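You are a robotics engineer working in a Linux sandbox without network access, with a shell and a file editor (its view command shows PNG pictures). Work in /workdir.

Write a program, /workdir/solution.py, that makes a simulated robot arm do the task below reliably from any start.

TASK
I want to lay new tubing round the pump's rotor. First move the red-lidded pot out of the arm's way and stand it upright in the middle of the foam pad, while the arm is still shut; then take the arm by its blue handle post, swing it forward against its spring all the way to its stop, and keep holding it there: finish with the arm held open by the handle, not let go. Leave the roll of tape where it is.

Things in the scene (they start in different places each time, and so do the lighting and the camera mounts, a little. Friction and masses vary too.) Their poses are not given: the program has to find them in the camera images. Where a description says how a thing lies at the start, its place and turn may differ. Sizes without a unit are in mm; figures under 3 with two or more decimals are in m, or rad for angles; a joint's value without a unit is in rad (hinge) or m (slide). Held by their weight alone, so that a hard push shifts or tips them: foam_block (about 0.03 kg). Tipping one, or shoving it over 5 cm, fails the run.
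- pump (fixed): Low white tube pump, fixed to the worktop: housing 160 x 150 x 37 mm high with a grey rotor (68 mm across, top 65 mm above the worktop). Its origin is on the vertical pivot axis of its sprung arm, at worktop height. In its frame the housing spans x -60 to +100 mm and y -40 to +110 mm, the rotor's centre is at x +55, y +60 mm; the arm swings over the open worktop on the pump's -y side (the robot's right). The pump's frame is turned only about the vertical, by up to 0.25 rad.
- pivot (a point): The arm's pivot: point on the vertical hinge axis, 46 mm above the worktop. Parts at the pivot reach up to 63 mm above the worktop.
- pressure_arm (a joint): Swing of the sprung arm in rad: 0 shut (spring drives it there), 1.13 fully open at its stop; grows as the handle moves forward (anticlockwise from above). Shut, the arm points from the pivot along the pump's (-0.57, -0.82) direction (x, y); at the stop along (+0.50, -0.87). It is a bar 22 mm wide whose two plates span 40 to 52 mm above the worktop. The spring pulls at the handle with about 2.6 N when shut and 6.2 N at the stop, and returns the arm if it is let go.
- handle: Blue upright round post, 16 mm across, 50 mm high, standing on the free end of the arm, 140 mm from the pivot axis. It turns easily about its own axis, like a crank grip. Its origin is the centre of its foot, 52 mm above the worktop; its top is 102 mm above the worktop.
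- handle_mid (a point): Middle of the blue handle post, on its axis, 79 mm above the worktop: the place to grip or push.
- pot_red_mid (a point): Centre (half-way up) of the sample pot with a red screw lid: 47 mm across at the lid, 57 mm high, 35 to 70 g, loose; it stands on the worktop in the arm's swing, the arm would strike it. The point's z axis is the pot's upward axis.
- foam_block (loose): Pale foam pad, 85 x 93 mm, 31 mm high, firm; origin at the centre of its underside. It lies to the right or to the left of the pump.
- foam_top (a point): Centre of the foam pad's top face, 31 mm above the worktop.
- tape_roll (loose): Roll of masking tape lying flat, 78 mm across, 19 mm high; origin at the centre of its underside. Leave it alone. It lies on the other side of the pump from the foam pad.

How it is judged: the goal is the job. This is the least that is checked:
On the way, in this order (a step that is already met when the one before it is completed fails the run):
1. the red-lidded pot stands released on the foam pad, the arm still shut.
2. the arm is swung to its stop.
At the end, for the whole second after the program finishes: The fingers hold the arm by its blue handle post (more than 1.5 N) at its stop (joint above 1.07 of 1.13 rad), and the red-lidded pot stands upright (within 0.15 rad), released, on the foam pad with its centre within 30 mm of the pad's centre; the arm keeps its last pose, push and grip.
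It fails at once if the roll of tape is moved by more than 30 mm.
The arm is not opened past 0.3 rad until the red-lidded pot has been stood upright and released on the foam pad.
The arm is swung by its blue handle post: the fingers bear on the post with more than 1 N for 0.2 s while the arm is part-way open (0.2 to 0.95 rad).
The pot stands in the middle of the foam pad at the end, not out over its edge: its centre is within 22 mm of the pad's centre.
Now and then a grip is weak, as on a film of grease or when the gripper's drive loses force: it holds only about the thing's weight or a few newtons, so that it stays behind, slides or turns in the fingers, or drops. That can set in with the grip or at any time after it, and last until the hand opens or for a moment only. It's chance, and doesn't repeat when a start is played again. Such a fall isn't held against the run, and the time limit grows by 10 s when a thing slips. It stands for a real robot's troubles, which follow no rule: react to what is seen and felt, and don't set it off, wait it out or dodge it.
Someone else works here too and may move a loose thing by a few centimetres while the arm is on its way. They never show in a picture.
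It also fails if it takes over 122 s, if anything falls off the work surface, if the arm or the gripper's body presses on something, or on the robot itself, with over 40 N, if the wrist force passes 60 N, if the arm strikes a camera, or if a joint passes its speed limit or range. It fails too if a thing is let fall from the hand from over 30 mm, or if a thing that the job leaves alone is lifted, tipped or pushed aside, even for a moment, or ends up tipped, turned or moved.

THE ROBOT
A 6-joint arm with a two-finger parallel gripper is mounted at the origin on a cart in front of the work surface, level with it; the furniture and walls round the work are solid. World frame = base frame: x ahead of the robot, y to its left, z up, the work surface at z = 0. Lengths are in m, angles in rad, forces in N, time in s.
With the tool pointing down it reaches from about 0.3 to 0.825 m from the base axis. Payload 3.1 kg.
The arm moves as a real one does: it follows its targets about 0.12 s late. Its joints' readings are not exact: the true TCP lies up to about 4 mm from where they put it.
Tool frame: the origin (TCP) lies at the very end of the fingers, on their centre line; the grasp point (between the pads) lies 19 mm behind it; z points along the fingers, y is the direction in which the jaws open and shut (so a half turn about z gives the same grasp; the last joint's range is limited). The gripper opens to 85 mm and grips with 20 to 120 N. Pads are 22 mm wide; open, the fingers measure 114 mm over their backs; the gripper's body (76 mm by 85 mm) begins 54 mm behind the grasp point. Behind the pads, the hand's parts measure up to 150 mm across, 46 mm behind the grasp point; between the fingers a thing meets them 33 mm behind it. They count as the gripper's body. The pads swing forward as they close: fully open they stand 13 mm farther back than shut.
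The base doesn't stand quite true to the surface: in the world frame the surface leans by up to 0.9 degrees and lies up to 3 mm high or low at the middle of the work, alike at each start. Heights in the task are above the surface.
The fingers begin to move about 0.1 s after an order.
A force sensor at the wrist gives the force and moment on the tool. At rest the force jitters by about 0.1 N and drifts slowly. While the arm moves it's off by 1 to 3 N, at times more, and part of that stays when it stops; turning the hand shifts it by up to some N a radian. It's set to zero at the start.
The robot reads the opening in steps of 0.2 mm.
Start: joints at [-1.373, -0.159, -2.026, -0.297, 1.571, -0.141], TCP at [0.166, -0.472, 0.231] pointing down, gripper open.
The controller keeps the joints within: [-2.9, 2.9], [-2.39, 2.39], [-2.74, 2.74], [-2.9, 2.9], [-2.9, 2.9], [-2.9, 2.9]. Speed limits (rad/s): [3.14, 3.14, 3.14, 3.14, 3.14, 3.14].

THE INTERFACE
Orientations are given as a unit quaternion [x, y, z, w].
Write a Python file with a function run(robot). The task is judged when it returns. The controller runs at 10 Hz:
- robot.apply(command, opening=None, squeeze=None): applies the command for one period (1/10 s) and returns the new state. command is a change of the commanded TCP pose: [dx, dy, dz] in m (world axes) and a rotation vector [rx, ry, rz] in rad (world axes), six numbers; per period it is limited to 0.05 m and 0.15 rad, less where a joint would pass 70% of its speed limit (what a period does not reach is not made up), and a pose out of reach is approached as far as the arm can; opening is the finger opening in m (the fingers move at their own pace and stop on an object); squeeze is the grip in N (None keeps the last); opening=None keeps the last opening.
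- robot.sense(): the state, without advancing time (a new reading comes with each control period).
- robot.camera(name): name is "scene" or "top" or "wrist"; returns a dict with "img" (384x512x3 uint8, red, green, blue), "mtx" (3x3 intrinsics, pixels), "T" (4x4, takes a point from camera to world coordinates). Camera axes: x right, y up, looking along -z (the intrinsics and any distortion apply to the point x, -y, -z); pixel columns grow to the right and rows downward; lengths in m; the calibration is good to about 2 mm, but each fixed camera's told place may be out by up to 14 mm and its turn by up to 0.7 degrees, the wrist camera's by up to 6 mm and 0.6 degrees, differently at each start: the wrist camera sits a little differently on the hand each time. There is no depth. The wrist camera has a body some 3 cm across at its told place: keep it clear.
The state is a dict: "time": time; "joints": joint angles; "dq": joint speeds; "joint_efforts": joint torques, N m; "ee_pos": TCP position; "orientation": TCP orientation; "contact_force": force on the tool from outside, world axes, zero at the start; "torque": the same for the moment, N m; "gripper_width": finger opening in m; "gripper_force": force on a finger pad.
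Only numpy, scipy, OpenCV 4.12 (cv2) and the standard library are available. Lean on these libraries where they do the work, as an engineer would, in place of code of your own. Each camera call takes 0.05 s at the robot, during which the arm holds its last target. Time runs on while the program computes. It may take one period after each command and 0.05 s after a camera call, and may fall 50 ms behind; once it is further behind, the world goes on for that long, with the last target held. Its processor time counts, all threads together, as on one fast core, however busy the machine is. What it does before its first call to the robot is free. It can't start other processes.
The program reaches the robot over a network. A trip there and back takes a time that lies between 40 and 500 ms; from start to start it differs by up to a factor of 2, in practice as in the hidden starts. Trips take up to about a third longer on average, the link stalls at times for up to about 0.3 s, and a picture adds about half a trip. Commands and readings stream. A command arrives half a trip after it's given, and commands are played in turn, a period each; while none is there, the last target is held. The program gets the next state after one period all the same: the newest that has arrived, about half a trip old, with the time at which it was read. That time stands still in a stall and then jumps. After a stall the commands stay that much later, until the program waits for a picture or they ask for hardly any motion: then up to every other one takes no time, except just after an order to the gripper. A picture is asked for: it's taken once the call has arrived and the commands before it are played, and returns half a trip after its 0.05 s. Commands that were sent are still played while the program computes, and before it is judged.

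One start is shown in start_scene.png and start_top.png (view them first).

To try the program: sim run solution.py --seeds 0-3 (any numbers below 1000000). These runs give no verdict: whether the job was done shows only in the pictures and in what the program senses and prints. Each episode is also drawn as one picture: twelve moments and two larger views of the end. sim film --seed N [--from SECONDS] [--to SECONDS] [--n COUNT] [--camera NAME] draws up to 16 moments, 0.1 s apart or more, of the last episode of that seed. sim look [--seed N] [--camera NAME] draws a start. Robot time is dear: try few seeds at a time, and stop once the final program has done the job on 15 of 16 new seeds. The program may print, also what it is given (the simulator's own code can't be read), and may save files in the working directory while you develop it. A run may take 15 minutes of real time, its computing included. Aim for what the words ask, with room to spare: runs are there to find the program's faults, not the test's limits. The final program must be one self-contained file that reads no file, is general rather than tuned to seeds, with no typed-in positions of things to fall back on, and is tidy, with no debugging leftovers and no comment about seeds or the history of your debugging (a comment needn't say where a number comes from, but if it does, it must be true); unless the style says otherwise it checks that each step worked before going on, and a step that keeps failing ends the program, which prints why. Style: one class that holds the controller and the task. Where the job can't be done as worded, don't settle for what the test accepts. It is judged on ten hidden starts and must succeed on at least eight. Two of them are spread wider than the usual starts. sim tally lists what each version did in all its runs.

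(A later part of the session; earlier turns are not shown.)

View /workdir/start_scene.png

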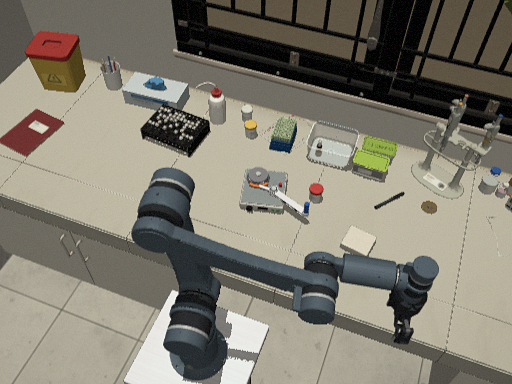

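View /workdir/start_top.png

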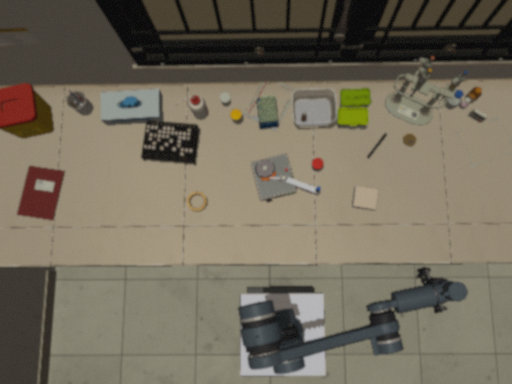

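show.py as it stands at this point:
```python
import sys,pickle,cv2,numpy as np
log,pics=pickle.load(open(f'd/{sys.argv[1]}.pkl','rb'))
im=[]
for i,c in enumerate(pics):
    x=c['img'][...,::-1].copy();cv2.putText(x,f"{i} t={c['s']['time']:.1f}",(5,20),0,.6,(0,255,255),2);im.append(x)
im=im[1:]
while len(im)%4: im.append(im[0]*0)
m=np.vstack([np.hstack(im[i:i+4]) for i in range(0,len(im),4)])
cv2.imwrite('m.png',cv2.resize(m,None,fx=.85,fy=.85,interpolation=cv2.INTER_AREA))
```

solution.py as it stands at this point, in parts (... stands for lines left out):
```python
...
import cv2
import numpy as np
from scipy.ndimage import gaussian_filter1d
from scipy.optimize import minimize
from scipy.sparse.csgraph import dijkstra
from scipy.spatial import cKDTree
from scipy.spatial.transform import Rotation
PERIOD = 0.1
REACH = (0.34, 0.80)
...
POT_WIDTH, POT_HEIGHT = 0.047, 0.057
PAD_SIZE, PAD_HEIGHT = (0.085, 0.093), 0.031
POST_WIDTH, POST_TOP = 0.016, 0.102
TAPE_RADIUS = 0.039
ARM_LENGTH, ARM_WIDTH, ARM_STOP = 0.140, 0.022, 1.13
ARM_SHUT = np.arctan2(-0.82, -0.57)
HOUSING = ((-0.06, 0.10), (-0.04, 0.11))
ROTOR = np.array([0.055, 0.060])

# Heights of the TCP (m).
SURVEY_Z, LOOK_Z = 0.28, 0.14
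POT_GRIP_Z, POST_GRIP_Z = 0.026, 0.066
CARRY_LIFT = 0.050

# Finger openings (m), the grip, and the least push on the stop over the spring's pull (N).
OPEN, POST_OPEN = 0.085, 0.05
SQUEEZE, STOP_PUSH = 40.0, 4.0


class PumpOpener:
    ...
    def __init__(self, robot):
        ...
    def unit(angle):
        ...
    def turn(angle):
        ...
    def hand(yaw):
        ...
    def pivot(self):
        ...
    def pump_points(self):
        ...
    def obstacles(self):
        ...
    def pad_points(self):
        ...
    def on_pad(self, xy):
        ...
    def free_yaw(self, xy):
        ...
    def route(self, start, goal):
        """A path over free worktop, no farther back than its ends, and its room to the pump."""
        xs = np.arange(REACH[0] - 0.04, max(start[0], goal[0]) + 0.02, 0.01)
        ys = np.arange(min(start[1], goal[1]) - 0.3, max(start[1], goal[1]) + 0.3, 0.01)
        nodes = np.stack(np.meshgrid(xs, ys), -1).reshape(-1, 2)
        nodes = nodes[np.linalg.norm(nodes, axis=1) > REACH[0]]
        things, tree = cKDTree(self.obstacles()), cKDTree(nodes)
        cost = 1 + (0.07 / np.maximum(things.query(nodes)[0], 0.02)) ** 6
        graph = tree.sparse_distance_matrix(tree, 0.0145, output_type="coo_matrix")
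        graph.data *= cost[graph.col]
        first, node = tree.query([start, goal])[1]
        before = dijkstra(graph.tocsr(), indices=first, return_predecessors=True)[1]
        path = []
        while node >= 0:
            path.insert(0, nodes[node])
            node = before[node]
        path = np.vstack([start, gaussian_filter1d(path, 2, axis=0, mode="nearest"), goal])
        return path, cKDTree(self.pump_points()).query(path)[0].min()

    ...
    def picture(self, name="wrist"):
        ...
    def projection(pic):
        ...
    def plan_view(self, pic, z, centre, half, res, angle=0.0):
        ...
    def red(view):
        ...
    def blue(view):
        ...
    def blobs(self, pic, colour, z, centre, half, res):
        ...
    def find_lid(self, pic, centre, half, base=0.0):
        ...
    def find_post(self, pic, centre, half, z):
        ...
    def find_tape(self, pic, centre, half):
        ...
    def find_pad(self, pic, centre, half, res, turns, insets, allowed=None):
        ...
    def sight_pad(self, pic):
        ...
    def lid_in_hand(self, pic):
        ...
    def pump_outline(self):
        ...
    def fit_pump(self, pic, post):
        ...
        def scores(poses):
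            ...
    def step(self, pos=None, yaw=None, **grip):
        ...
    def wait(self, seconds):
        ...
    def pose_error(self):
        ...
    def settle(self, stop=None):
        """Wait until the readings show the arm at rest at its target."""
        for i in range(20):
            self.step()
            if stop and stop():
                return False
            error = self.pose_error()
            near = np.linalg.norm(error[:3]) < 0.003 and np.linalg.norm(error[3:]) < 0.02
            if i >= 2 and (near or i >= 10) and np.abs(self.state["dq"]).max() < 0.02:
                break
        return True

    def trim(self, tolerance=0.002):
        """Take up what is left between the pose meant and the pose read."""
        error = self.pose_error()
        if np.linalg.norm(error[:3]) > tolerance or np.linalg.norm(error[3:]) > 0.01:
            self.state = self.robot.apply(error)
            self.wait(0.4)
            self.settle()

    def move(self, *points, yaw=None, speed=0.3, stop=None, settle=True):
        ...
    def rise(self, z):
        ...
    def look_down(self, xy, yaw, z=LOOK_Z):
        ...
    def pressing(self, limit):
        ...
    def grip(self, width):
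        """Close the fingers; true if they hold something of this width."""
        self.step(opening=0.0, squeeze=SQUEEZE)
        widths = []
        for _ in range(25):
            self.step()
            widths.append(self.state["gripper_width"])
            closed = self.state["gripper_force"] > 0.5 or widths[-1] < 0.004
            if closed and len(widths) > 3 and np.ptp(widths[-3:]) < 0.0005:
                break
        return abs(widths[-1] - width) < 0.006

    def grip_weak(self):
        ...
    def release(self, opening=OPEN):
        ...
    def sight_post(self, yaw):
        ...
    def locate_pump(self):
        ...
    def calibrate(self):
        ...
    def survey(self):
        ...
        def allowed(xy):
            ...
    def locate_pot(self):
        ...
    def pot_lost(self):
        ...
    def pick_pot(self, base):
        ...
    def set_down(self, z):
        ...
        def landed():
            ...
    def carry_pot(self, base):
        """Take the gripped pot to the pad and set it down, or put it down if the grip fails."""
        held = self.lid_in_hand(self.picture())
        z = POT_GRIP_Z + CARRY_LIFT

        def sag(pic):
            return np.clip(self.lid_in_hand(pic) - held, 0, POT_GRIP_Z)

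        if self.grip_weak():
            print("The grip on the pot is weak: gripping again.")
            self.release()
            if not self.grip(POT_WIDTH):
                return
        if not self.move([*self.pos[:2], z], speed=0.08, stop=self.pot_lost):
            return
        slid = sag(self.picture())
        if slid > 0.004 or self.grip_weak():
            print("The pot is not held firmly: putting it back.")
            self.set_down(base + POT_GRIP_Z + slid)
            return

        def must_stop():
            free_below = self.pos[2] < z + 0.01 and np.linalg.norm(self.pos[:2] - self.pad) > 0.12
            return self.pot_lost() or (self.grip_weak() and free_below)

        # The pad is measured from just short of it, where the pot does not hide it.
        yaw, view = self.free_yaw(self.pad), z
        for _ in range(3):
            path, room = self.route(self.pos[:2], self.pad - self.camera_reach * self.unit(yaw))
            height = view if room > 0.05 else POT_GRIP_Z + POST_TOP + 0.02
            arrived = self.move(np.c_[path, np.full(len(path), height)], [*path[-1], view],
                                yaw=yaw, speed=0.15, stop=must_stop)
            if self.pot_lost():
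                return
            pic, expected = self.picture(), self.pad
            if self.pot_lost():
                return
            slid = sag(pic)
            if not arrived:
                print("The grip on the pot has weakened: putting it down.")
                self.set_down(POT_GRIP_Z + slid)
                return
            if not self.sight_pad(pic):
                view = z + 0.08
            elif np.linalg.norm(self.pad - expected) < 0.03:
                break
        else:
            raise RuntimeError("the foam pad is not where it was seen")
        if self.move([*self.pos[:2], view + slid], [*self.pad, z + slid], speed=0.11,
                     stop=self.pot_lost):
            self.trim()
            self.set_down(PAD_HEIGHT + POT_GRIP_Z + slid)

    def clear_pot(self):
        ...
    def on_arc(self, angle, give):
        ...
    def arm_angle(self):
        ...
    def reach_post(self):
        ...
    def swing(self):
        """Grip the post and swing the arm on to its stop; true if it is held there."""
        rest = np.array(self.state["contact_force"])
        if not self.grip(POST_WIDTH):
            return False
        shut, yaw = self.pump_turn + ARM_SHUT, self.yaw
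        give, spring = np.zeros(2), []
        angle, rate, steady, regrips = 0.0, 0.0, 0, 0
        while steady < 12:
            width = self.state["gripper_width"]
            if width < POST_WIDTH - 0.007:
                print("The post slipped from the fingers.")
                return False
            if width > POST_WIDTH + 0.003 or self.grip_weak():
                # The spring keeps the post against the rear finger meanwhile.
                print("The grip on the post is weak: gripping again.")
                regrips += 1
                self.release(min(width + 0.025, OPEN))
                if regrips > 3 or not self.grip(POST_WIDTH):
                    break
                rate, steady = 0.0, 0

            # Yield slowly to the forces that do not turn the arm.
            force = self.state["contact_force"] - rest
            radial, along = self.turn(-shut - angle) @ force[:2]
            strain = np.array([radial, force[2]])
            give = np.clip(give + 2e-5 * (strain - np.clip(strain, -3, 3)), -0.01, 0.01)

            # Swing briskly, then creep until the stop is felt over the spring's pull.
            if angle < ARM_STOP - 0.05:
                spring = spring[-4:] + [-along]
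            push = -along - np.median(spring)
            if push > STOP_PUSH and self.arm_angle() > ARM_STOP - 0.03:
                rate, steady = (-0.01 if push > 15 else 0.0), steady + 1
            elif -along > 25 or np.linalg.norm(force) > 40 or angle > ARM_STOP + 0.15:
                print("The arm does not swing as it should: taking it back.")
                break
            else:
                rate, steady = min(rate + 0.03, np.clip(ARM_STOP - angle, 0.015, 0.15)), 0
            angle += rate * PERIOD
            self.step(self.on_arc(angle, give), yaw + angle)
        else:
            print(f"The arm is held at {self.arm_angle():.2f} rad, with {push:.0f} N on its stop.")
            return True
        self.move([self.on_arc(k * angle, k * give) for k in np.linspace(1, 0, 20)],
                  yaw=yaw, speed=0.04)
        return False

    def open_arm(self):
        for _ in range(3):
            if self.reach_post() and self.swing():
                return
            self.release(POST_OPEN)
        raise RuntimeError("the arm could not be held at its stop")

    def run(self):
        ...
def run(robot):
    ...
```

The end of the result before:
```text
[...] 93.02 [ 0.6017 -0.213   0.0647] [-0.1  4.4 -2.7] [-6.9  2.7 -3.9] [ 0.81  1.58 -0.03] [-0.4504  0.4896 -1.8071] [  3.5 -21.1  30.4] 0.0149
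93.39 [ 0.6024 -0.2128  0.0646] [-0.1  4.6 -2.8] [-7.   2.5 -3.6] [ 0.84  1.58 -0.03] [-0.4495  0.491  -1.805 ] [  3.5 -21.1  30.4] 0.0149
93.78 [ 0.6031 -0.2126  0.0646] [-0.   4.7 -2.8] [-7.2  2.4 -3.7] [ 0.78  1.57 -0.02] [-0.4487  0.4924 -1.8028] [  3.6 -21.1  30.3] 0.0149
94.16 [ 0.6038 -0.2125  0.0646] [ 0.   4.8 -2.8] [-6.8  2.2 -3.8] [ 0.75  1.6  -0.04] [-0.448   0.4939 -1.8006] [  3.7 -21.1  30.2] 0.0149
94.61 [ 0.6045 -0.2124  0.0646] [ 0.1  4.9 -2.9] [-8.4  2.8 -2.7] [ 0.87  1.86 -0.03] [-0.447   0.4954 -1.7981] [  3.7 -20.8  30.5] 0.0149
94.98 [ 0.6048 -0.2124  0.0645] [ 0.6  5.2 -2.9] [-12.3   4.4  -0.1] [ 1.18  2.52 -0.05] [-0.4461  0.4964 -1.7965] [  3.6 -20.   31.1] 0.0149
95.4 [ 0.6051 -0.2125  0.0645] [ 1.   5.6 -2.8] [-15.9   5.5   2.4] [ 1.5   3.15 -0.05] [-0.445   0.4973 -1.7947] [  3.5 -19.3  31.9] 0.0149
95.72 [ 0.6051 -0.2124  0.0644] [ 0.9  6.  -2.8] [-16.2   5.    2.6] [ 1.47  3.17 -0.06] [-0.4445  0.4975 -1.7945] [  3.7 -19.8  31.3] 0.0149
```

```bash
cd /workdir; python3 - <<'E'
s=open('solution.py').read()
def rep(a,b):
    global s
    assert s.count(a)==1,(a,s.count(a))
    s=s.replace(a,b)
rep('''                # The spring keeps the post against the rear finger meanwhile.
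                print("The grip on the post is weak: gripping again.")
                regrips += 1
                self.release(min(width + 0.025, OPEN))
                if regrips > 3 or not self.grip(POST_WIDTH):
                    break
                rate, steady = 0.0, 0
''','''                print("The grip on the post is weak: taking the arm back to grip again.")
                break
''')
rep("angle, rate, steady, regrips = 0.0, 0.0, 0, 0","angle, rate, steady = 0.0, 0.0, 0")
rep("2e-5 * (strain - np.clip(strain, -3, 3))","2.5e-5 * (strain - np.clip(strain, -2.5, 2.5))")
rep("yaw=yaw, speed=0.04)\n        return False","yaw=yaw, speed=0.05)\n        return False")
rep('''        for _ in range(3):
            if self.reach_post() and self.swing():
                return
            self.release(POST_OPEN)
''','''        at_post = False
        for _ in range(4):
            if (at_post or self.reach_post()) and self.swing():
                return
            at_post = abs(self.state["gripper_width"] - POST_WIDTH) < 0.004
            self.release(POST_OPEN)
            if at_post:
                self.settle()
                self.trim(0.001)
''')
rep('''        widths = []
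        for _ in range(25):
            self.step()
            widths.append(self.state["gripper_width"])
''','''        readings = {}
        for _ in range(25):
            self.step()
            readings[self.state["time"]] = self.state["gripper_width"]
            widths = list(readings.values())
''')
rep('''        error = self.pose_error()
        if np.linalg.norm(error[:3]) > tolerance or np.linalg.norm(error[3:]) > 0.01:
            self.state = self.robot.apply(error)
''','''        for limit in (tolerance, 0.003):
            error = self.pose_error()
            if np.linalg.norm(error[:3]) < limit and np.linalg.norm(error[3:]) < 0.01:
                return
            self.state = self.robot.apply(error)
''')
rep("self.pad - self.camera_reach * self.unit(yaw))","self.pad - PAD_STANDOFF * self.unit(yaw))")
rep('''# Heights of the TCP (m).''','''# Heights of the TCP, and how far short of the pad's centre it halts for a look (m).''')
rep("CARRY_LIFT = 0.050\n","CARRY_LIFT, PAD_STANDOFF = 0.050, 0.063\n")
open('solution.py','w').write(s)
E
cat solution.py wrap.py fault.py > dev.py; sim run dev.py --seeds 30 | tee out.txt;  python3 show.py $(grep -o 'log [0-9a-f]*' out.txt | head -1 | cut -c5-)
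```

View /workdir/m.png

```text
seed 30: ran (95.49 s, 0.26 s of it while the program computed)
  peaks (forces smoothed over 0.04 s; joint_speed as a share of its limit): {'wrist_N': 29.23, 'joint_speed': 0.48}
  printed:
       [6.1] fit_pump (np.float64(0.6310833692550659), np.float64(0.5703173238612027))
       [12.3] find_pad (np.float32(0.9778874), array([0.537 , 0.3426]), np.float64(0.1308996938995747))
       [14.4] locate_pot 0.0
       [21.5] pick_pot True
       [24.1] route 0.046722671852493014
       DROP 25.9417
    The pot slipped from the fingers.
       [31.9] locate_pot 0.0
       [38.1] pick_pot True
       [40.9] route 0.04612179231319037
       [48.1] find_pad (np.float32(0.981068), array([0.535 , 0.3423]), np.float64(0.13962634015954636))
       [57.7] find_pad (np.float32(0.97437656), array([0.5367, 0.3446]), np.float64(0.13962634015954636))
       [57.7] locate_pot 0.031
    The pot stands on the pad, 2 mm from its middle.
    The grip on the post is weak: taking the arm back to grip again.
    The arm is held at 1.15 rad, with 8 N on its stop.
    log 69ab5d
seed 30 drawn, picture: /workdir/pics/film_13_30.png
1 run
```

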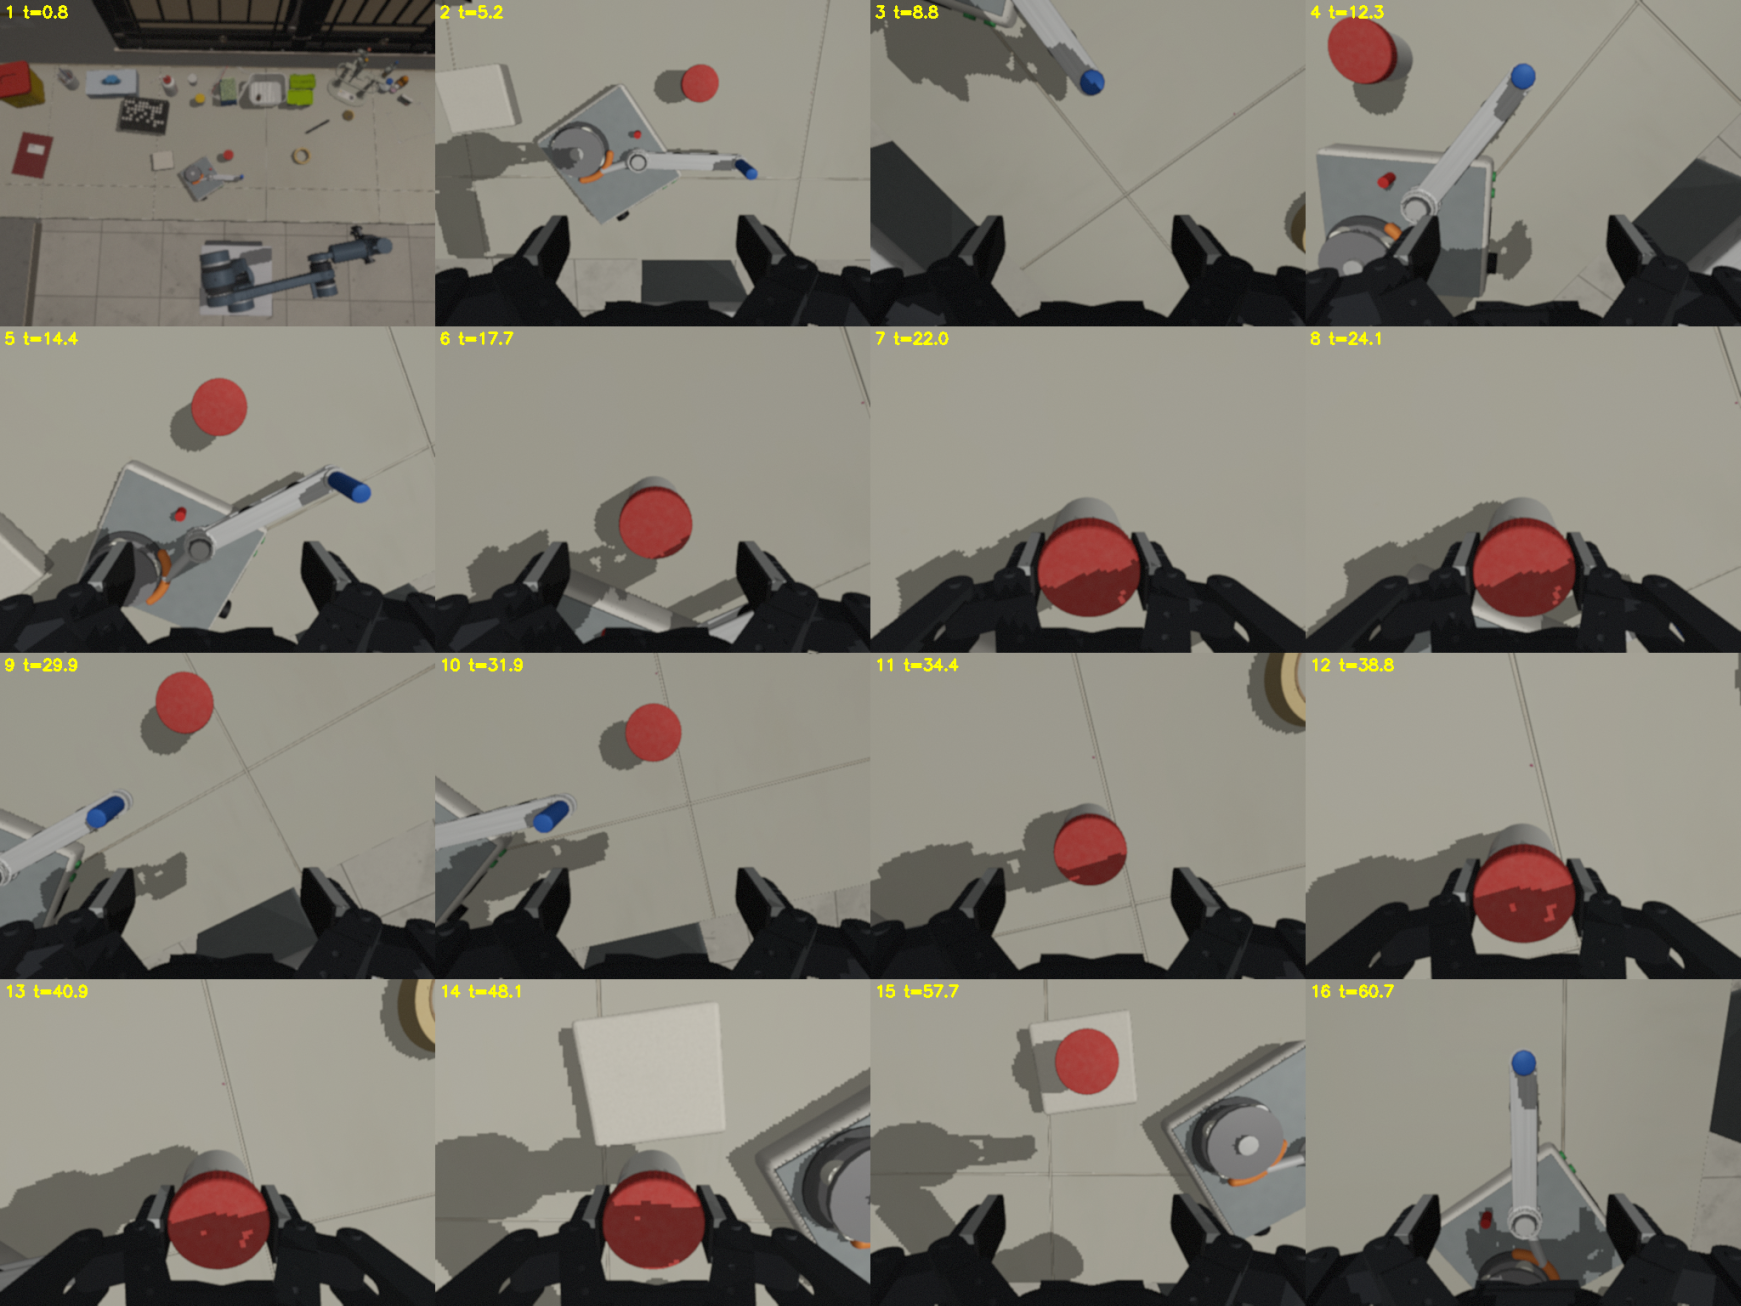

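```bash
cd /workdir; python3 - <<'E'
s=open('solution.py').read()
def rep(a,b):
    global s
    assert s.count(a)==1,(a,s.count(a))
    s=s.replace(a,b)
rep('''"""A path over free worktop, no farther back than its ends, and its room to the pump."""''','''"""A path over free worktop, no farther back than its ends, and if it clears the pump."""''')
rep('''        return path, cKDTree(self.pump_points()).query(path)[0].min()''','''        return path, (cKDTree(self.pump_points()).query(path)[0].min() > 0.035
                      and np.linalg.norm(path - self.post, axis=1).min() > 0.065)''')
rep("path, room = self.route","path, clear = self.route")
rep("view if room > 0.05 else","view if clear else")
open('solution.py','w').write(s)
E
cat solution.py; sim run solution.py --seeds 100-103
```

```text
"""Stand the red-lidded pot on the foam pad, then hold the pump's sprung arm open."""
import cv2
import numpy as np
from scipy.ndimage import gaussian_filter1d
from scipy.optimize import minimize
from scipy.sparse.csgraph import dijkstra
from scipy.spatial import cKDTree
from scipy.spatial.transform import Rotation

PERIOD = 0.1
REACH = (0.34, 0.80)

# Sizes of the things (m, rad); the pump's parts are in its own frame.
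POT_WIDTH, POT_HEIGHT = 0.047, 0.057
PAD_SIZE, PAD_HEIGHT = (0.085, 0.093), 0.031
POST_WIDTH, POST_TOP = 0.016, 0.102
TAPE_RADIUS = 0.039
ARM_LENGTH, ARM_WIDTH, ARM_STOP = 0.140, 0.022, 1.13
ARM_SHUT = np.arctan2(-0.82, -0.57)
HOUSING = ((-0.06, 0.10), (-0.04, 0.11))
ROTOR = np.array([0.055, 0.060])

# Heights of the TCP, and how far short of the pad's centre it halts for a look (m).
SURVEY_Z, LOOK_Z = 0.28, 0.14
POT_GRIP_Z, POST_GRIP_Z = 0.026, 0.066
CARRY_LIFT, PAD_STANDOFF = 0.050, 0.063

# Finger openings (m), the grip, and the least push on the stop over the spring's pull (N).
OPEN, POST_OPEN = 0.085, 0.05
SQUEEZE, STOP_PUSH = 40.0, 4.0


class PumpOpener:
    """The controller and the task."""

    def __init__(self, robot):
        self.robot = robot
        self.state = robot.sense()
        self.pos = np.array(self.state["ee_pos"])
        hand = Rotation.from_quat(self.state["orientation"]).as_matrix()
        self.yaw = np.arctan2(hand[1, 0], hand[0, 0])
        self.camera_reach = 0.0  # how far out from the tool's axis the wrist camera sits
        self.camera_error = np.zeros(2)  # error in its told place, turning with the hand
        self.pot = self.tape = self.post = self.pump_turn = self.pad = self.pad_turn = None

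    # ---------------------------------------------------------------- geometry

    @staticmethod
    def unit(angle):
        return np.array([np.cos(angle), np.sin(angle)])

    @staticmethod
    def turn(angle):
        c, s = np.cos(angle), np.sin(angle)
        return np.array([[c, -s], [s, c]])

    @staticmethod
    def hand(yaw):
        """Tool pointing down, with the camera on the side that `yaw` points to."""
        return Rotation.from_euler("ZX", [yaw, np.pi])

    @property
    def pivot(self):
        return self.post - ARM_LENGTH * self.unit(self.pump_turn + ARM_SHUT)

    def pump_points(self):
        """Points on the pump's housing and along both sides of its shut arm."""
        xs, ys = (np.linspace(*span, 16) for span in HOUSING)
        housing = np.stack(np.meshgrid(xs, ys), -1).reshape(-1, 2)
        housing = housing @ self.turn(self.pump_turn).T + self.pivot
        side = ARM_WIDTH / 2 * self.unit(self.pump_turn + ARM_SHUT + np.pi / 2)
        bar = np.linspace(self.pivot, self.post + 0.1 * (self.post - self.pivot), 16)
        return np.vstack([housing, bar + side, bar - side])

    def obstacles(self):
        tape = self.tape + TAPE_RADIUS * self.unit(np.linspace(0, 2 * np.pi, 24)).T
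        return np.vstack([self.pump_points(), tape])

    def pad_points(self):
        grid = np.stack(np.meshgrid(*[np.linspace(-0.5, 0.5, 10)] * 2), -1).reshape(-1, 2)
        return (grid * PAD_SIZE) @ self.turn(self.pad_turn).T + self.pad

    def on_pad(self, xy):
        return all(np.abs(self.turn(-self.pad_turn) @ (xy - self.pad)) < np.divide(PAD_SIZE, 2))

    def free_yaw(self, xy):
        """The turn of the hand that keeps the open fingers clear of things round xy."""
        things = self.obstacles()
        tree = cKDTree(things if self.on_pad(xy) else np.vstack([things, self.pad_points()]))
        fingers = np.linspace(-0.06, 0.06, 13)[:, None]
        yaws = np.linspace(-np.pi / 2, np.pi / 2, 37)
        room = [tree.query(xy + fingers * self.unit(a + np.pi / 2))[0].min() for a in yaws]
        return yaws[np.argmax(np.minimum(room, 0.05) - 0.005 * np.abs(yaws))]

    def route(self, start, goal):
        """A path over free worktop, no farther back than its ends, and if it clears the pump."""
        xs = np.arange(REACH[0] - 0.04, max(start[0], goal[0]) + 0.02, 0.01)
        ys = np.arange(min(start[1], goal[1]) - 0.3, max(start[1], goal[1]) + 0.3, 0.01)
        nodes = np.stack(np.meshgrid(xs, ys), -1).reshape(-1, 2)
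        nodes = nodes[np.linalg.norm(nodes, axis=1) > REACH[0]]
        things, tree = cKDTree(self.obstacles()), cKDTree(nodes)
        cost = 1 + (0.07 / np.maximum(things.query(nodes)[0], 0.02)) ** 6
        graph = tree.sparse_distance_matrix(tree, 0.0145, output_type="coo_matrix")
        graph.data *= cost[graph.col]
        first, node = tree.query([start, goal])[1]
        before = dijkstra(graph.tocsr(), indices=first, return_predecessors=True)[1]
        path = []
        while node >= 0:
            path.insert(0, nodes[node])
            node = before[node]
        path = np.vstack([start, gaussian_filter1d(path, 2, axis=0, mode="nearest"), goal])
        return path, (cKDTree(self.pump_points()).query(path)[0].min() > 0.035
                      and np.linalg.norm(path - self.post, axis=1).min() > 0.065)

    # ------------------------------------------------------------------ vision

    def picture(self, name="wrist"):
        pic = self.robot.camera(name)
        pic = dict(pic, T=np.array(pic["T"]))
        self.state = self.robot.sense()
        if name == "wrist":
            pic["T"][:2, 3] -= self.turn(self.yaw) @ self.camera_error
        return pic

    @staticmethod
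    def projection(pic):
        return pic["mtx"] @ np.diag([1, -1, -1]) @ np.linalg.inv(pic["T"])[:3]

    def plan_view(self, pic, z, centre, half, res, angle=0.0):
        """The picture laid on the plane at height z (black where unseen), and its map to x, y."""
        n = int(half / res)
        axes = self.turn(angle) * res
        grid = np.c_[axes, centre - axes @ [n, n]]
        warp = self.projection(pic) @ np.vstack([grid, [0, 0, z], [0, 0, 1]])
        view = cv2.warpPerspective(pic["img"], warp, (2 * n + 1, 2 * n + 1),
                                   flags=cv2.INTER_LINEAR | cv2.WARP_INVERSE_MAP)
        return view.astype(np.float32), grid

    @staticmethod
    def red(view):
        r, g, b = cv2.split(view)
        return (r > 1.7 * np.maximum(g, b) + 4) & (g < 1.5 * b + 6)

    @staticmethod
    def blue(view):
        r, g, b = cv2.split(view)
        return (b > 1.3 * g + 4) & (b > 1.6 * r + 4)

    def blobs(self, pic, colour, z, centre, half, res):
        """Centre and least and greatest width of each patch of a colour, nearest first."""
        view, grid = self.plan_view(pic, z, centre, half, res)
        contours = cv2.findContours(colour(view).astype(np.uint8), cv2.RETR_EXTERNAL,
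                                    cv2.CHAIN_APPROX_SIMPLE)[0]
        found = []
        for contour in contours:
            size = cv2.minAreaRect(contour)[1]
            m = cv2.moments(cv2.convexHull(contour))
            if m["m00"] > 0:
                xy = grid @ [m["m10"] / m["m00"], m["m01"] / m["m00"], 1]
                found.append((xy, (min(size) + 1) * res, (max(size) + 1) * res))
        return sorted(found, key=lambda blob: np.linalg.norm(blob[0] - centre))

    def find_lid(self, pic, centre, half, base=0.0):
        """The centre of the upright pot's lid, or None."""
        for xy, least, most in self.blobs(pic, self.red, base + POT_HEIGHT - 0.002,
                                          centre, half, max(0.0005, half / 250)):
            if least > 0.036 and most < 0.060 and np.linalg.norm(xy) < REACH[1] + 0.05:
                return xy
        return None

    def find_post(self, pic, centre, half, z):
        """The centre of the blue post, taken to be seen at height z, or None."""
        for xy, least, most in self.blobs(pic, self.blue, z, centre, half,
                                          max(0.0003, half / 300)):
            if 0.010 < least < 0.024 and most < 0.055:
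                return xy
        return None

    def find_tape(self, pic, centre, half):
        """The centre of the best yellow ring, or None."""
        res, n = 0.003, 16
        view, grid = self.plan_view(pic, 0.015, centre, half, res)
        yellow = np.log((view[..., 0] + 8) / (view[..., 2] + 8))
        radius = np.hypot(*np.mgrid[-n:n + 1, -n:n + 1]) * res
        ring = np.exp(-((radius - TAPE_RADIUS + 0.005) / 0.006) ** 2).astype(np.float32)
        _, score, _, at = cv2.minMaxLoc(cv2.matchTemplate(yellow, ring, cv2.TM_CCOEFF_NORMED))
        return grid @ [at[0] + n, at[1] + n, 1] if score > 0.7 else None

    def find_pad(self, pic, centre, half, res, turns, insets, allowed=None):
        """Match a pale rectangle by its edges. Returns the score (0 to 1), centre and turn."""
        total = np.ones((1, 3))
        w, h = (round(size / 2 / res) for size in PAD_SIZE)
        best = (0.1, None, None)
        for angle in turns:
            view, grid = self.plan_view(pic, PAD_HEIGHT, centre, half, res, angle)
            hidden = (cv2.transform(view, total) < 75) | self.red(view)
            hidden = cv2.dilate(hidden.astype(np.uint8), np.ones((7, 7))) > 0
            shade = cv2.GaussianBlur(np.log(view + 8), (5, 5), 0.9)
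            gx, gy = (cv2.Sobel(shade, -1, *d, scale=1 / 8) for d in ((1, 0), (0, 1)))
            norm = np.sqrt(cv2.transform(gx * gx + gy * gy, total) + 0.012 ** 2)
            norm[hidden] = np.inf
            sides = []
            for g, box, span, axis in ((gx, (1, 2 * h - 5), w, 1), (gy, (2 * w - 5, 1), h, 0)):
                edge = cv2.blur(g / norm[..., None], box)
                strength = np.sqrt(cv2.transform(edge * edge, total))
                rising = cv2.transform(edge, total)
                for sign in (1, -1):
                    side = 0.1 + np.where(sign * rising > 0, strength, 0.5 * strength)
                    sides.append((side, sign, span, axis))
            score = np.max([np.prod([np.roll(side, sign * (span - inset), axis)
                                     for side, sign, span, axis in sides], 0)
                            for inset in insets], 0)[h:-h, h:-h] ** 0.25 - 0.1
            rows, cols = np.nonzero(score > best[0])
            if len(rows):
                places = np.c_[cols + h, rows + h, np.ones(len(rows))] @ grid.T
                scores = score[rows, cols] * (allowed(places) if allowed else 1)
                if scores.max() > best[0]:
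                    best = (scores.max(), places[scores.argmax()], angle)
        return best

    def sight_pad(self, pic):
        """Update the pad's pose from a wrist picture; false if it is not clearly seen."""
        score, pad, angle = self.find_pad(pic, self.pad, 0.13, 0.002,
                                          np.radians(np.arange(0, 180, 4)), (-1, 0, 1, 2))
        if score > 0.4:
            self.pad, self.pad_turn = pad, angle
        return score > 0.4

    def lid_in_hand(self, pic):
        """The distance of the held lid from the wrist camera, from its size in the picture."""
        contours = cv2.findContours(self.red(np.float32(pic["img"])).astype(np.uint8),
                                    cv2.RETR_EXTERNAL, cv2.CHAIN_APPROX_SIMPLE)[0]
        width = max((cv2.boundingRect(contour)[2] for contour in contours), default=1)
        return pic["mtx"][0, 0] * POT_WIDTH / width

    def pump_outline(self):
        """Runs of edge points (x, y, z, outward normal) on the bar, the rotor and the hub's cap.

        They are in the pump's axes, with the shut arm's post as origin.
        """
        runs = []
        along = self.unit(ARM_SHUT)
        for sign in (1, -1):
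            normal = sign * self.unit(ARM_SHUT + np.pi / 2)
            for span in ((0.025, 0.07), (0.07, 0.12)):
                xy = np.linspace(*span, 10)[:, None] * along + ARM_WIDTH / 2 * normal
                runs.append(np.c_[xy, np.full(10, 0.052), np.tile(normal, (10, 1))])
        for centre, radius, z, parts in ((ROTOR, 0.034, 0.065, 4), (np.zeros(2), 0.009, 0.063, 2)):
            for arc in np.arange(10 * parts).reshape(parts, 10) * np.pi / (5 * parts):
                normal = self.unit(arc).T
                runs.append(np.c_[centre + radius * normal, np.full(10, z), normal])
        runs = np.array(runs)
        runs[..., :2] -= ARM_LENGTH * along
        return runs

    def fit_pump(self, pic, post):
        """Fit the pump's outline near `post`. Returns the score (0 to 1) and the pump's turn."""
        runs = self.pump_outline()
        shade = np.log(pic["img"].astype(np.float32) + 8)
        camera = self.projection(pic)

        def scores(poses):
            x, y, z, angle = np.atleast_2d(poses).T[..., None]
            c, s = np.cos(angle), np.sin(angle)
            sides = []
            for offset in (0.002, -0.002):
                px, py = (runs[..., :2] + offset * runs[..., 3:]).reshape(-1, 2).T
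                world = (x + c * px - s * py, y + s * px + c * py, z + runs[..., 2].ravel())
                u, v, depth = (sum(k * w for k, w in zip(row, world)) + row[3] for row in camera)
                sides.append(cv2.remap(shade, np.float32(u / depth), np.float32(v / depth),
                                       cv2.INTER_LINEAR, borderMode=cv2.BORDER_REPLICATE))
            step = (sides[0] - sides[1]).reshape(-1, len(runs), 10, 3)
            step /= np.sqrt((step ** 2).sum(-1, keepdims=True) + 0.3 ** 2)
            return np.linalg.norm(step.mean(2), axis=-1).mean(1)

        shifts, turns = np.arange(-2, 3) * 0.002, np.arange(-0.9, 0.9, 0.015)
        poses = np.stack(np.meshgrid(post[0] + shifts, post[1] + shifts, 0, turns), -1)
        poses = poses.reshape(-1, 4)
        start = poses[scores(poses).argmax()]
        simplex = start + np.vstack([np.zeros(4), np.diag([0.002, 0.002, 0.004, 0.01])])
        fit = minimize(lambda pose: -scores(pose)[0], start, method="Nelder-Mead",
                       bounds=[(None, None)] * 2 + [(-0.015, 0.015), (None, None)],
                       options={"initial_simplex": simplex, "maxfev": 150})
        return -fit.fun, fit.x[3]

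    # ------------------------------------------------------------------ motion

    def step(self, pos=None, yaw=None, **grip):
        """Command one period."""
        pos = self.pos if pos is None else np.array(pos)
        yaw = self.yaw if yaw is None else yaw
        self.state = self.robot.apply(np.r_[pos - self.pos, 0, 0, yaw - self.yaw], **grip)
        self.pos, self.yaw = pos, yaw

    def wait(self, seconds):
        for _ in range(round(seconds / PERIOD)):
            self.step()

    def pose_error(self):
        spin = self.hand(self.yaw) * Rotation.from_quat(self.state["orientation"]).inv()
        return np.r_[self.pos - self.state["ee_pos"], spin.as_rotvec()]

    def settle(self, stop=None):
        """Wait until the readings show the arm at rest at its target."""
        for i in range(20):
            self.step()
            if stop and stop():
                return False
            error = self.pose_error()
            near = np.linalg.norm(error[:3]) < 0.003 and np.linalg.norm(error[3:]) < 0.02
            if i >= 2 and (near or i >= 10) and np.abs(self.state["dq"]).max() < 0.02:
< truncated lines 312-353 >
...imit` over the present one."""
        rest = np.array(self.state["contact_force"])
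        return lambda: np.linalg.norm(self.state["contact_force"] - rest) > limit

    def grip(self, width):
        """Close the fingers; true if they hold something of this width."""
        self.step(opening=0.0, squeeze=SQUEEZE)
        readings = {}
        for _ in range(25):
            self.step()
            readings[self.state["time"]] = self.state["gripper_width"]
            widths = list(readings.values())
            closed = self.state["gripper_force"] > 0.5 or widths[-1] < 0.004
            if closed and len(widths) > 3 and np.ptp(widths[-3:]) < 0.0005:
                break
        return abs(widths[-1] - width) < 0.006

    def grip_weak(self):
        return self.state["gripper_force"] < SQUEEZE / 2

    def release(self, opening=OPEN):
        self.step(opening=opening)
        for _ in range(25):
            self.step()
            if self.state["gripper_width"] > opening - 0.004:
                return
        raise RuntimeError("the fingers do not open")

    # ------------------------------------------------------ finding the things

    def sight_post(self, yaw):
        """The post's place, from a picture taken straight above it."""
        for z in (LOOK_Z, LOOK_Z + 0.03):
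            post = self.find_post(self.look_down(self.post, yaw, z), self.post, 0.05, 0.095)
            if post is not None:
                return post
        raise RuntimeError("the blue handle post is not in sight")

    def locate_pump(self):
        """Find the pump beside the pot. Returns the picture that showed it."""
        for beside in ([0.02, 0.07], [-0.03, 0.02], [-0.03, 0.12]):
            pic = self.look_down(self.pot + beside, 0.0, SURVEY_Z)
            self.trim()
            self.post = self.find_post(pic, self.pot, 0.22, 0.08)
            if self.post is not None:
                score, self.pump_turn = self.fit_pump(pic, self.post)
                if score > 0.42:
                    return pic
        raise RuntimeError("the pump is not recognised")

    def calibrate(self):
        """Part the camera's error, which turns with the hand, from the post's place."""
        yaws = (0.9, -0.9)
        seen = np.ravel([self.sight_post(yaw) for yaw in yaws])
        model = np.vstack([np.c_[np.eye(2), self.turn(yaw)] for yaw in yaws])
        self.post, self.camera_error = np.linalg.solve(model, seen).reshape(2, 2)
        if np.linalg.norm(self.camera_error) > 0.02:
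            raise RuntimeError("the two views of the post disagree")

    def survey(self):
        """Find the pot, the tape, the pump and the pad."""
        self.camera_reach = np.linalg.norm(self.picture()["T"][:2, 3] - self.pos[:2])
        top = self.picture("top")
        ahead = np.array([np.mean(REACH), 0.0])
        self.pot = self.find_lid(top, ahead, 0.5)
        self.tape = self.find_tape(top, ahead, 0.65)
        if self.pot is None or self.tape is None:
            raise RuntimeError("the pot or the tape is not in sight")
        lid = self.find_lid(self.locate_pump(), self.pot, 0.12)
        self.calibrate()

        # The pot, seen by both cameras, takes out most of the top camera's error.
        shift = np.zeros(2) if lid is None else lid - self.camera_error - self.pot
        top["T"][:2, 3] += shift
        self.pot, self.tape = self.pot + shift, self.tape + shift
        things = cKDTree(self.obstacles())

        def allowed(xy):
            across = (xy[:, 1] - self.pivot[1]) * (self.tape[1] - self.pivot[1]) < 0
            reach = np.linalg.norm(xy, axis=1)
            return (across & (reach > REACH[0]) & (reach < REACH[1] + 0.03)
                    & (things.query(xy)[0] > 0.04))

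        score, self.pad, self.pad_turn = self.find_pad(
            top, ahead, 0.65, 0.004, np.radians(np.arange(0, 180, 7.5)), (0, 1), allowed)
        if score < 0.5:
            raise RuntimeError("the foam pad is not in sight")

    def locate_pot(self):
        """Measure the pot from straight above. Returns the height of what it stands on."""
        z = LOOK_Z + 0.02
        for _ in range(4):
            by_pad = np.linalg.norm(self.pot - self.pad) < 0.07
            pic = self.look_down(self.pot, self.yaw if by_pad else self.free_yaw(self.pot), z)
            if by_pad:
                self.sight_pad(pic)
            lid = self.find_lid(pic, self.pot, 0.25, PAD_HEIGHT)
            base = PAD_HEIGHT if lid is not None and self.on_pad(lid) else 0.0
            lid = self.find_lid(pic, self.pot, 0.25, base)
            if lid is None:
                z = SURVEY_Z
                continue
            self.pot, z = lid, LOOK_Z + 0.02
            if np.linalg.norm(lid - pic["T"][:2, 3]) < 0.03:
                return base
        raise RuntimeError("the pot is not to be seen standing upright")

    # ----------------------------------------------------------------- the pot

    def pot_lost(self):
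        return self.state["gripper_width"] < POT_WIDTH - 0.008

    def pick_pot(self, base):
        """Grip the pot; false if it has been moved, or the fingers miss it or meet something."""
        self.move([*self.pot, base + 0.12], [*self.pot, base + 0.08],
                  yaw=self.free_yaw(self.pot), speed=0.15)
        self.trim()
        lid = self.find_lid(self.picture(), self.pot, 0.08, base)
        if lid is None or np.linalg.norm(lid - self.pot) > 0.010:
            self.pot = self.pot if lid is None else lid
            return False
        blocked = self.pressing(8)
        return (self.move([*self.pot, base + 0.05], speed=0.06, stop=blocked, settle=False)
                and self.move([*self.pot, base + POT_GRIP_Z], speed=0.018, stop=blocked)
                and self.grip(POT_WIDTH))

    def set_down(self, z):
        """Lower the pot by touch; it is expected to land with the TCP at height z."""
        if self.pos[2] > z + 0.012:
            self.move([*self.pos[:2], z + 0.012], speed=0.05, settle=False)
        rest = self.state["contact_force"][2]

        def landed():
            return self.state["contact_force"][2] - rest > 3.5 or self.pot_lost()

        if not self.move([*self.pos[:2], z - 0.015], speed=0.006, stop=landed):
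            self.move([*self.pos[:2], self.state["ee_pos"][2] + 0.001], speed=0.03)

    def carry_pot(self, base):
        """Take the gripped pot to the pad and set it down, or put it down if the grip fails."""
        held = self.lid_in_hand(self.picture())
        z = POT_GRIP_Z + CARRY_LIFT

        def sag(pic):
            return np.clip(self.lid_in_hand(pic) - held, 0, POT_GRIP_Z)

        if self.grip_weak():
            print("The grip on the pot is weak: gripping again.")
            self.release()
            if not self.grip(POT_WIDTH):
                return
        if not self.move([*self.pos[:2], z], speed=0.08, stop=self.pot_lost):
            return
        slid = sag(self.picture())
        if slid > 0.004 or self.grip_weak():
            print("The pot is not held firmly: putting it back.")
            self.set_down(base + POT_GRIP_Z + slid)
            return

        def must_stop():
            free_below = self.pos[2] < z + 0.01 and np.linalg.norm(self.pos[:2] - self.pad) > 0.12
            return self.pot_lost() or (self.grip_weak() and free_below)

        # The pad is measured from just short of it, where the pot does not hide it.
        yaw, view = self.free_yaw(self.pad), z
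        for _ in range(3):
            path, clear = self.route(self.pos[:2], self.pad - PAD_STANDOFF * self.unit(yaw))
            height = view if clear else POT_GRIP_Z + POST_TOP + 0.02
            arrived = self.move(np.c_[path, np.full(len(path), height)], [*path[-1], view],
                                yaw=yaw, speed=0.15, stop=must_stop)
            if self.pot_lost():
                return
            pic, expected = self.picture(), self.pad
            if self.pot_lost():
                return
            slid = sag(pic)
            if not arrived:
                print("The grip on the pot has weakened: putting it down.")
                self.set_down(POT_GRIP_Z + slid)
                return
            if not self.sight_pad(pic):
                view = z + 0.08
            elif np.linalg.norm(self.pad - expected) < 0.03:
                break
        else:
            raise RuntimeError("the foam pad is not where it was seen")
        if self.move([*self.pos[:2], view + slid], [*self.pad, z + slid], speed=0.11,
                     stop=self.pot_lost):
            self.trim()
            self.set_down(PAD_HEIGHT + POT_GRIP_Z + slid)

    def clear_pot(self):
        """Get the pot standing, released, in the middle of the pad."""
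        base = self.locate_pot()
        for _ in range(5):
            if self.pick_pot(base):
                self.carry_pot(base)
                if self.pot_lost():
                    print("The pot slipped from the fingers.")
                self.pot = np.array(self.state["ee_pos"][:2])
            self.release()
            base = self.locate_pot()
            off = np.linalg.norm(self.pot - self.pad)
            if base > 0 and off < 0.012:
                print(f"The pot stands on the pad, {off * 1000:.0f} mm from its middle.")
                return
        raise RuntimeError("the pot could not be stood in the middle of the pad")

    # ---------------------------------------------------------- the pump's arm

    def on_arc(self, angle, give):
        """The TCP's place with the arm open by `angle`, yielding outward and upward by `give`."""
        xy = self.pivot + (ARM_LENGTH + give[0]) * self.unit(self.pump_turn + ARM_SHUT + angle)
        return np.r_[xy, POST_GRIP_Z + give[1]]

    def arm_angle(self):
        """The swing of the gripped arm, from the TCP's reading."""
        x, y = self.turn(-self.pump_turn - ARM_SHUT) @ (self.state["ee_pos"][:2] - self.pivot)
        return np.arctan2(y, x)

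    def reach_post(self):
        """Bring the fingers round the post, so that a pad's face will push it along its swing."""
        yaw = self.pump_turn + ARM_SHUT
        if yaw < -2.5:  # the same grasp, within the last joint's range
            yaw += np.pi
        self.post = self.sight_post(yaw)
        self.step(opening=POST_OPEN)
        self.move([*self.post, LOOK_Z - 0.015], speed=0.15)
        self.trim()
        if not self.move([*self.post, POST_GRIP_Z], speed=0.04, stop=self.pressing(8)):
            return False
        self.trim(0.001)
        return True

    def swing(self):
        """Grip the post and swing the arm on to its stop; true if it is held there."""
        rest = np.array(self.state["contact_force"])
        if not self.grip(POST_WIDTH):
            return False
        shut, yaw = self.pump_turn + ARM_SHUT, self.yaw
        give, spring = np.zeros(2), []
        angle, rate, steady = 0.0, 0.0, 0
        while steady < 12:
            width = self.state["gripper_width"]
            if width < POST_WIDTH - 0.007:
                print("The post slipped from the fingers.")
                return False
            if width > POST_WIDTH + 0.003 or self.grip_weak():
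                print("The grip on the post is weak: taking the arm back to grip again.")
                break

            # Yield slowly to the forces that do not turn the arm.
            force = self.state["contact_force"] - rest
            radial, along = self.turn(-shut - angle) @ force[:2]
            strain = np.array([radial, force[2]])
            give = np.clip(give + 2.5e-5 * (strain - np.clip(strain, -2.5, 2.5)), -0.01, 0.01)

            # Swing briskly, then creep until the stop is felt over the spring's pull.
            if angle < ARM_STOP - 0.05:
                spring = spring[-4:] + [-along]
            push = -along - np.median(spring)
            if push > STOP_PUSH and self.arm_angle() > ARM_STOP - 0.03:
                rate, steady = (-0.01 if push > 15 else 0.0), steady + 1
            elif -along > 25 or np.linalg.norm(force) > 40 or angle > ARM_STOP + 0.15:
                print("The arm does not swing as it should: taking it back.")
                break
            else:
                rate, steady = min(rate + 0.03, np.clip(ARM_STOP - angle, 0.015, 0.15)), 0
            angle += rate * PERIOD
            self.step(self.on_arc(angle, give), yaw + angle)
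        else:
            print(f"The arm is held at {self.arm_angle():.2f} rad, with {push:.0f} N on its stop.")
            return True
        self.move([self.on_arc(k * angle, k * give) for k in np.linspace(1, 0, 20)],
                  yaw=yaw, speed=0.05)
        return False

    def open_arm(self):
        at_post = False
        for _ in range(4):
            if (at_post or self.reach_post()) and self.swing():
                return
            at_post = abs(self.state["gripper_width"] - POST_WIDTH) < 0.004
            self.release(POST_OPEN)
            if at_post:
                self.settle()
                self.trim(0.001)
        raise RuntimeError("the arm could not be held at its stop")

    def run(self):
        try:
            self.survey()
            self.clear_pot()
            self.open_arm()
        except RuntimeError as reason:
            print("Stopped:", reason)


def run(robot):
    PumpOpener(robot).run()
seed 100: ran (81.91 s, 0.36 s of it while the program computed)
  peaks (forces smoothed over 0.04 s; joint_speed as a share of its limit): {'wrist_N': 18.58, 'joint_speed': 0.44}
  printed:
    The grip on the pot is weak: gripping again.
    The pot slipped from the fingers.
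    The pot stands on the pad, 2 mm from its middle.
    The arm is held at 1.15 rad, with 11 N on its stop.
seed 101: ran (64.89 s, 0.23 s of it while the program computed)
  peaks (forces smoothed over 0.04 s; joint_speed as a share of its limit): {'wrist_N': 17.8, 'joint_speed': 0.46}
  printed:
    The pot stands on the pad, 1 mm from its middle.
    The arm is held at 1.14 rad, with 7 N on its stop.
seed 102: ran (65.68 s, 0.33 s of it while the program computed)
  peaks (forces smoothed over 0.04 s; joint_speed as a share of its limit): {'wrist_N': 20.89, 'joint_speed': 0.49}; upsets: ['foam_block was moved 26 mm at 7.5 s']
  printed:
    The pot stands on the pad, 5 mm from its middle.
    The arm is held at 1.15 rad, with 8 N on its stop.
seed 103: ran (72.84 s, 0.29 s of it while the program computed)
  peaks (forces smoothed over 0.04 s; joint_speed as a share of its limit): {'wrist_N': 22.44, 'joint_speed': 0.49}; upsets: ['foam_block was moved 18 mm at 28.3 s']
  printed:
    The pot stands on the pad, 3 mm from its middle.
    The arm is held at 1.16 rad, with 9 N on its stop.
seed 100 drawn, picture: /workdir/pics/film_17_100.png
seed 101 drawn, picture: /workdir/pics/film_17_101.png
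seed 102 drawn, picture: /workdir/pics/film_17_102.png
seed 103 drawn, picture: /workdir/pics/film_17_103.png
4 run
```

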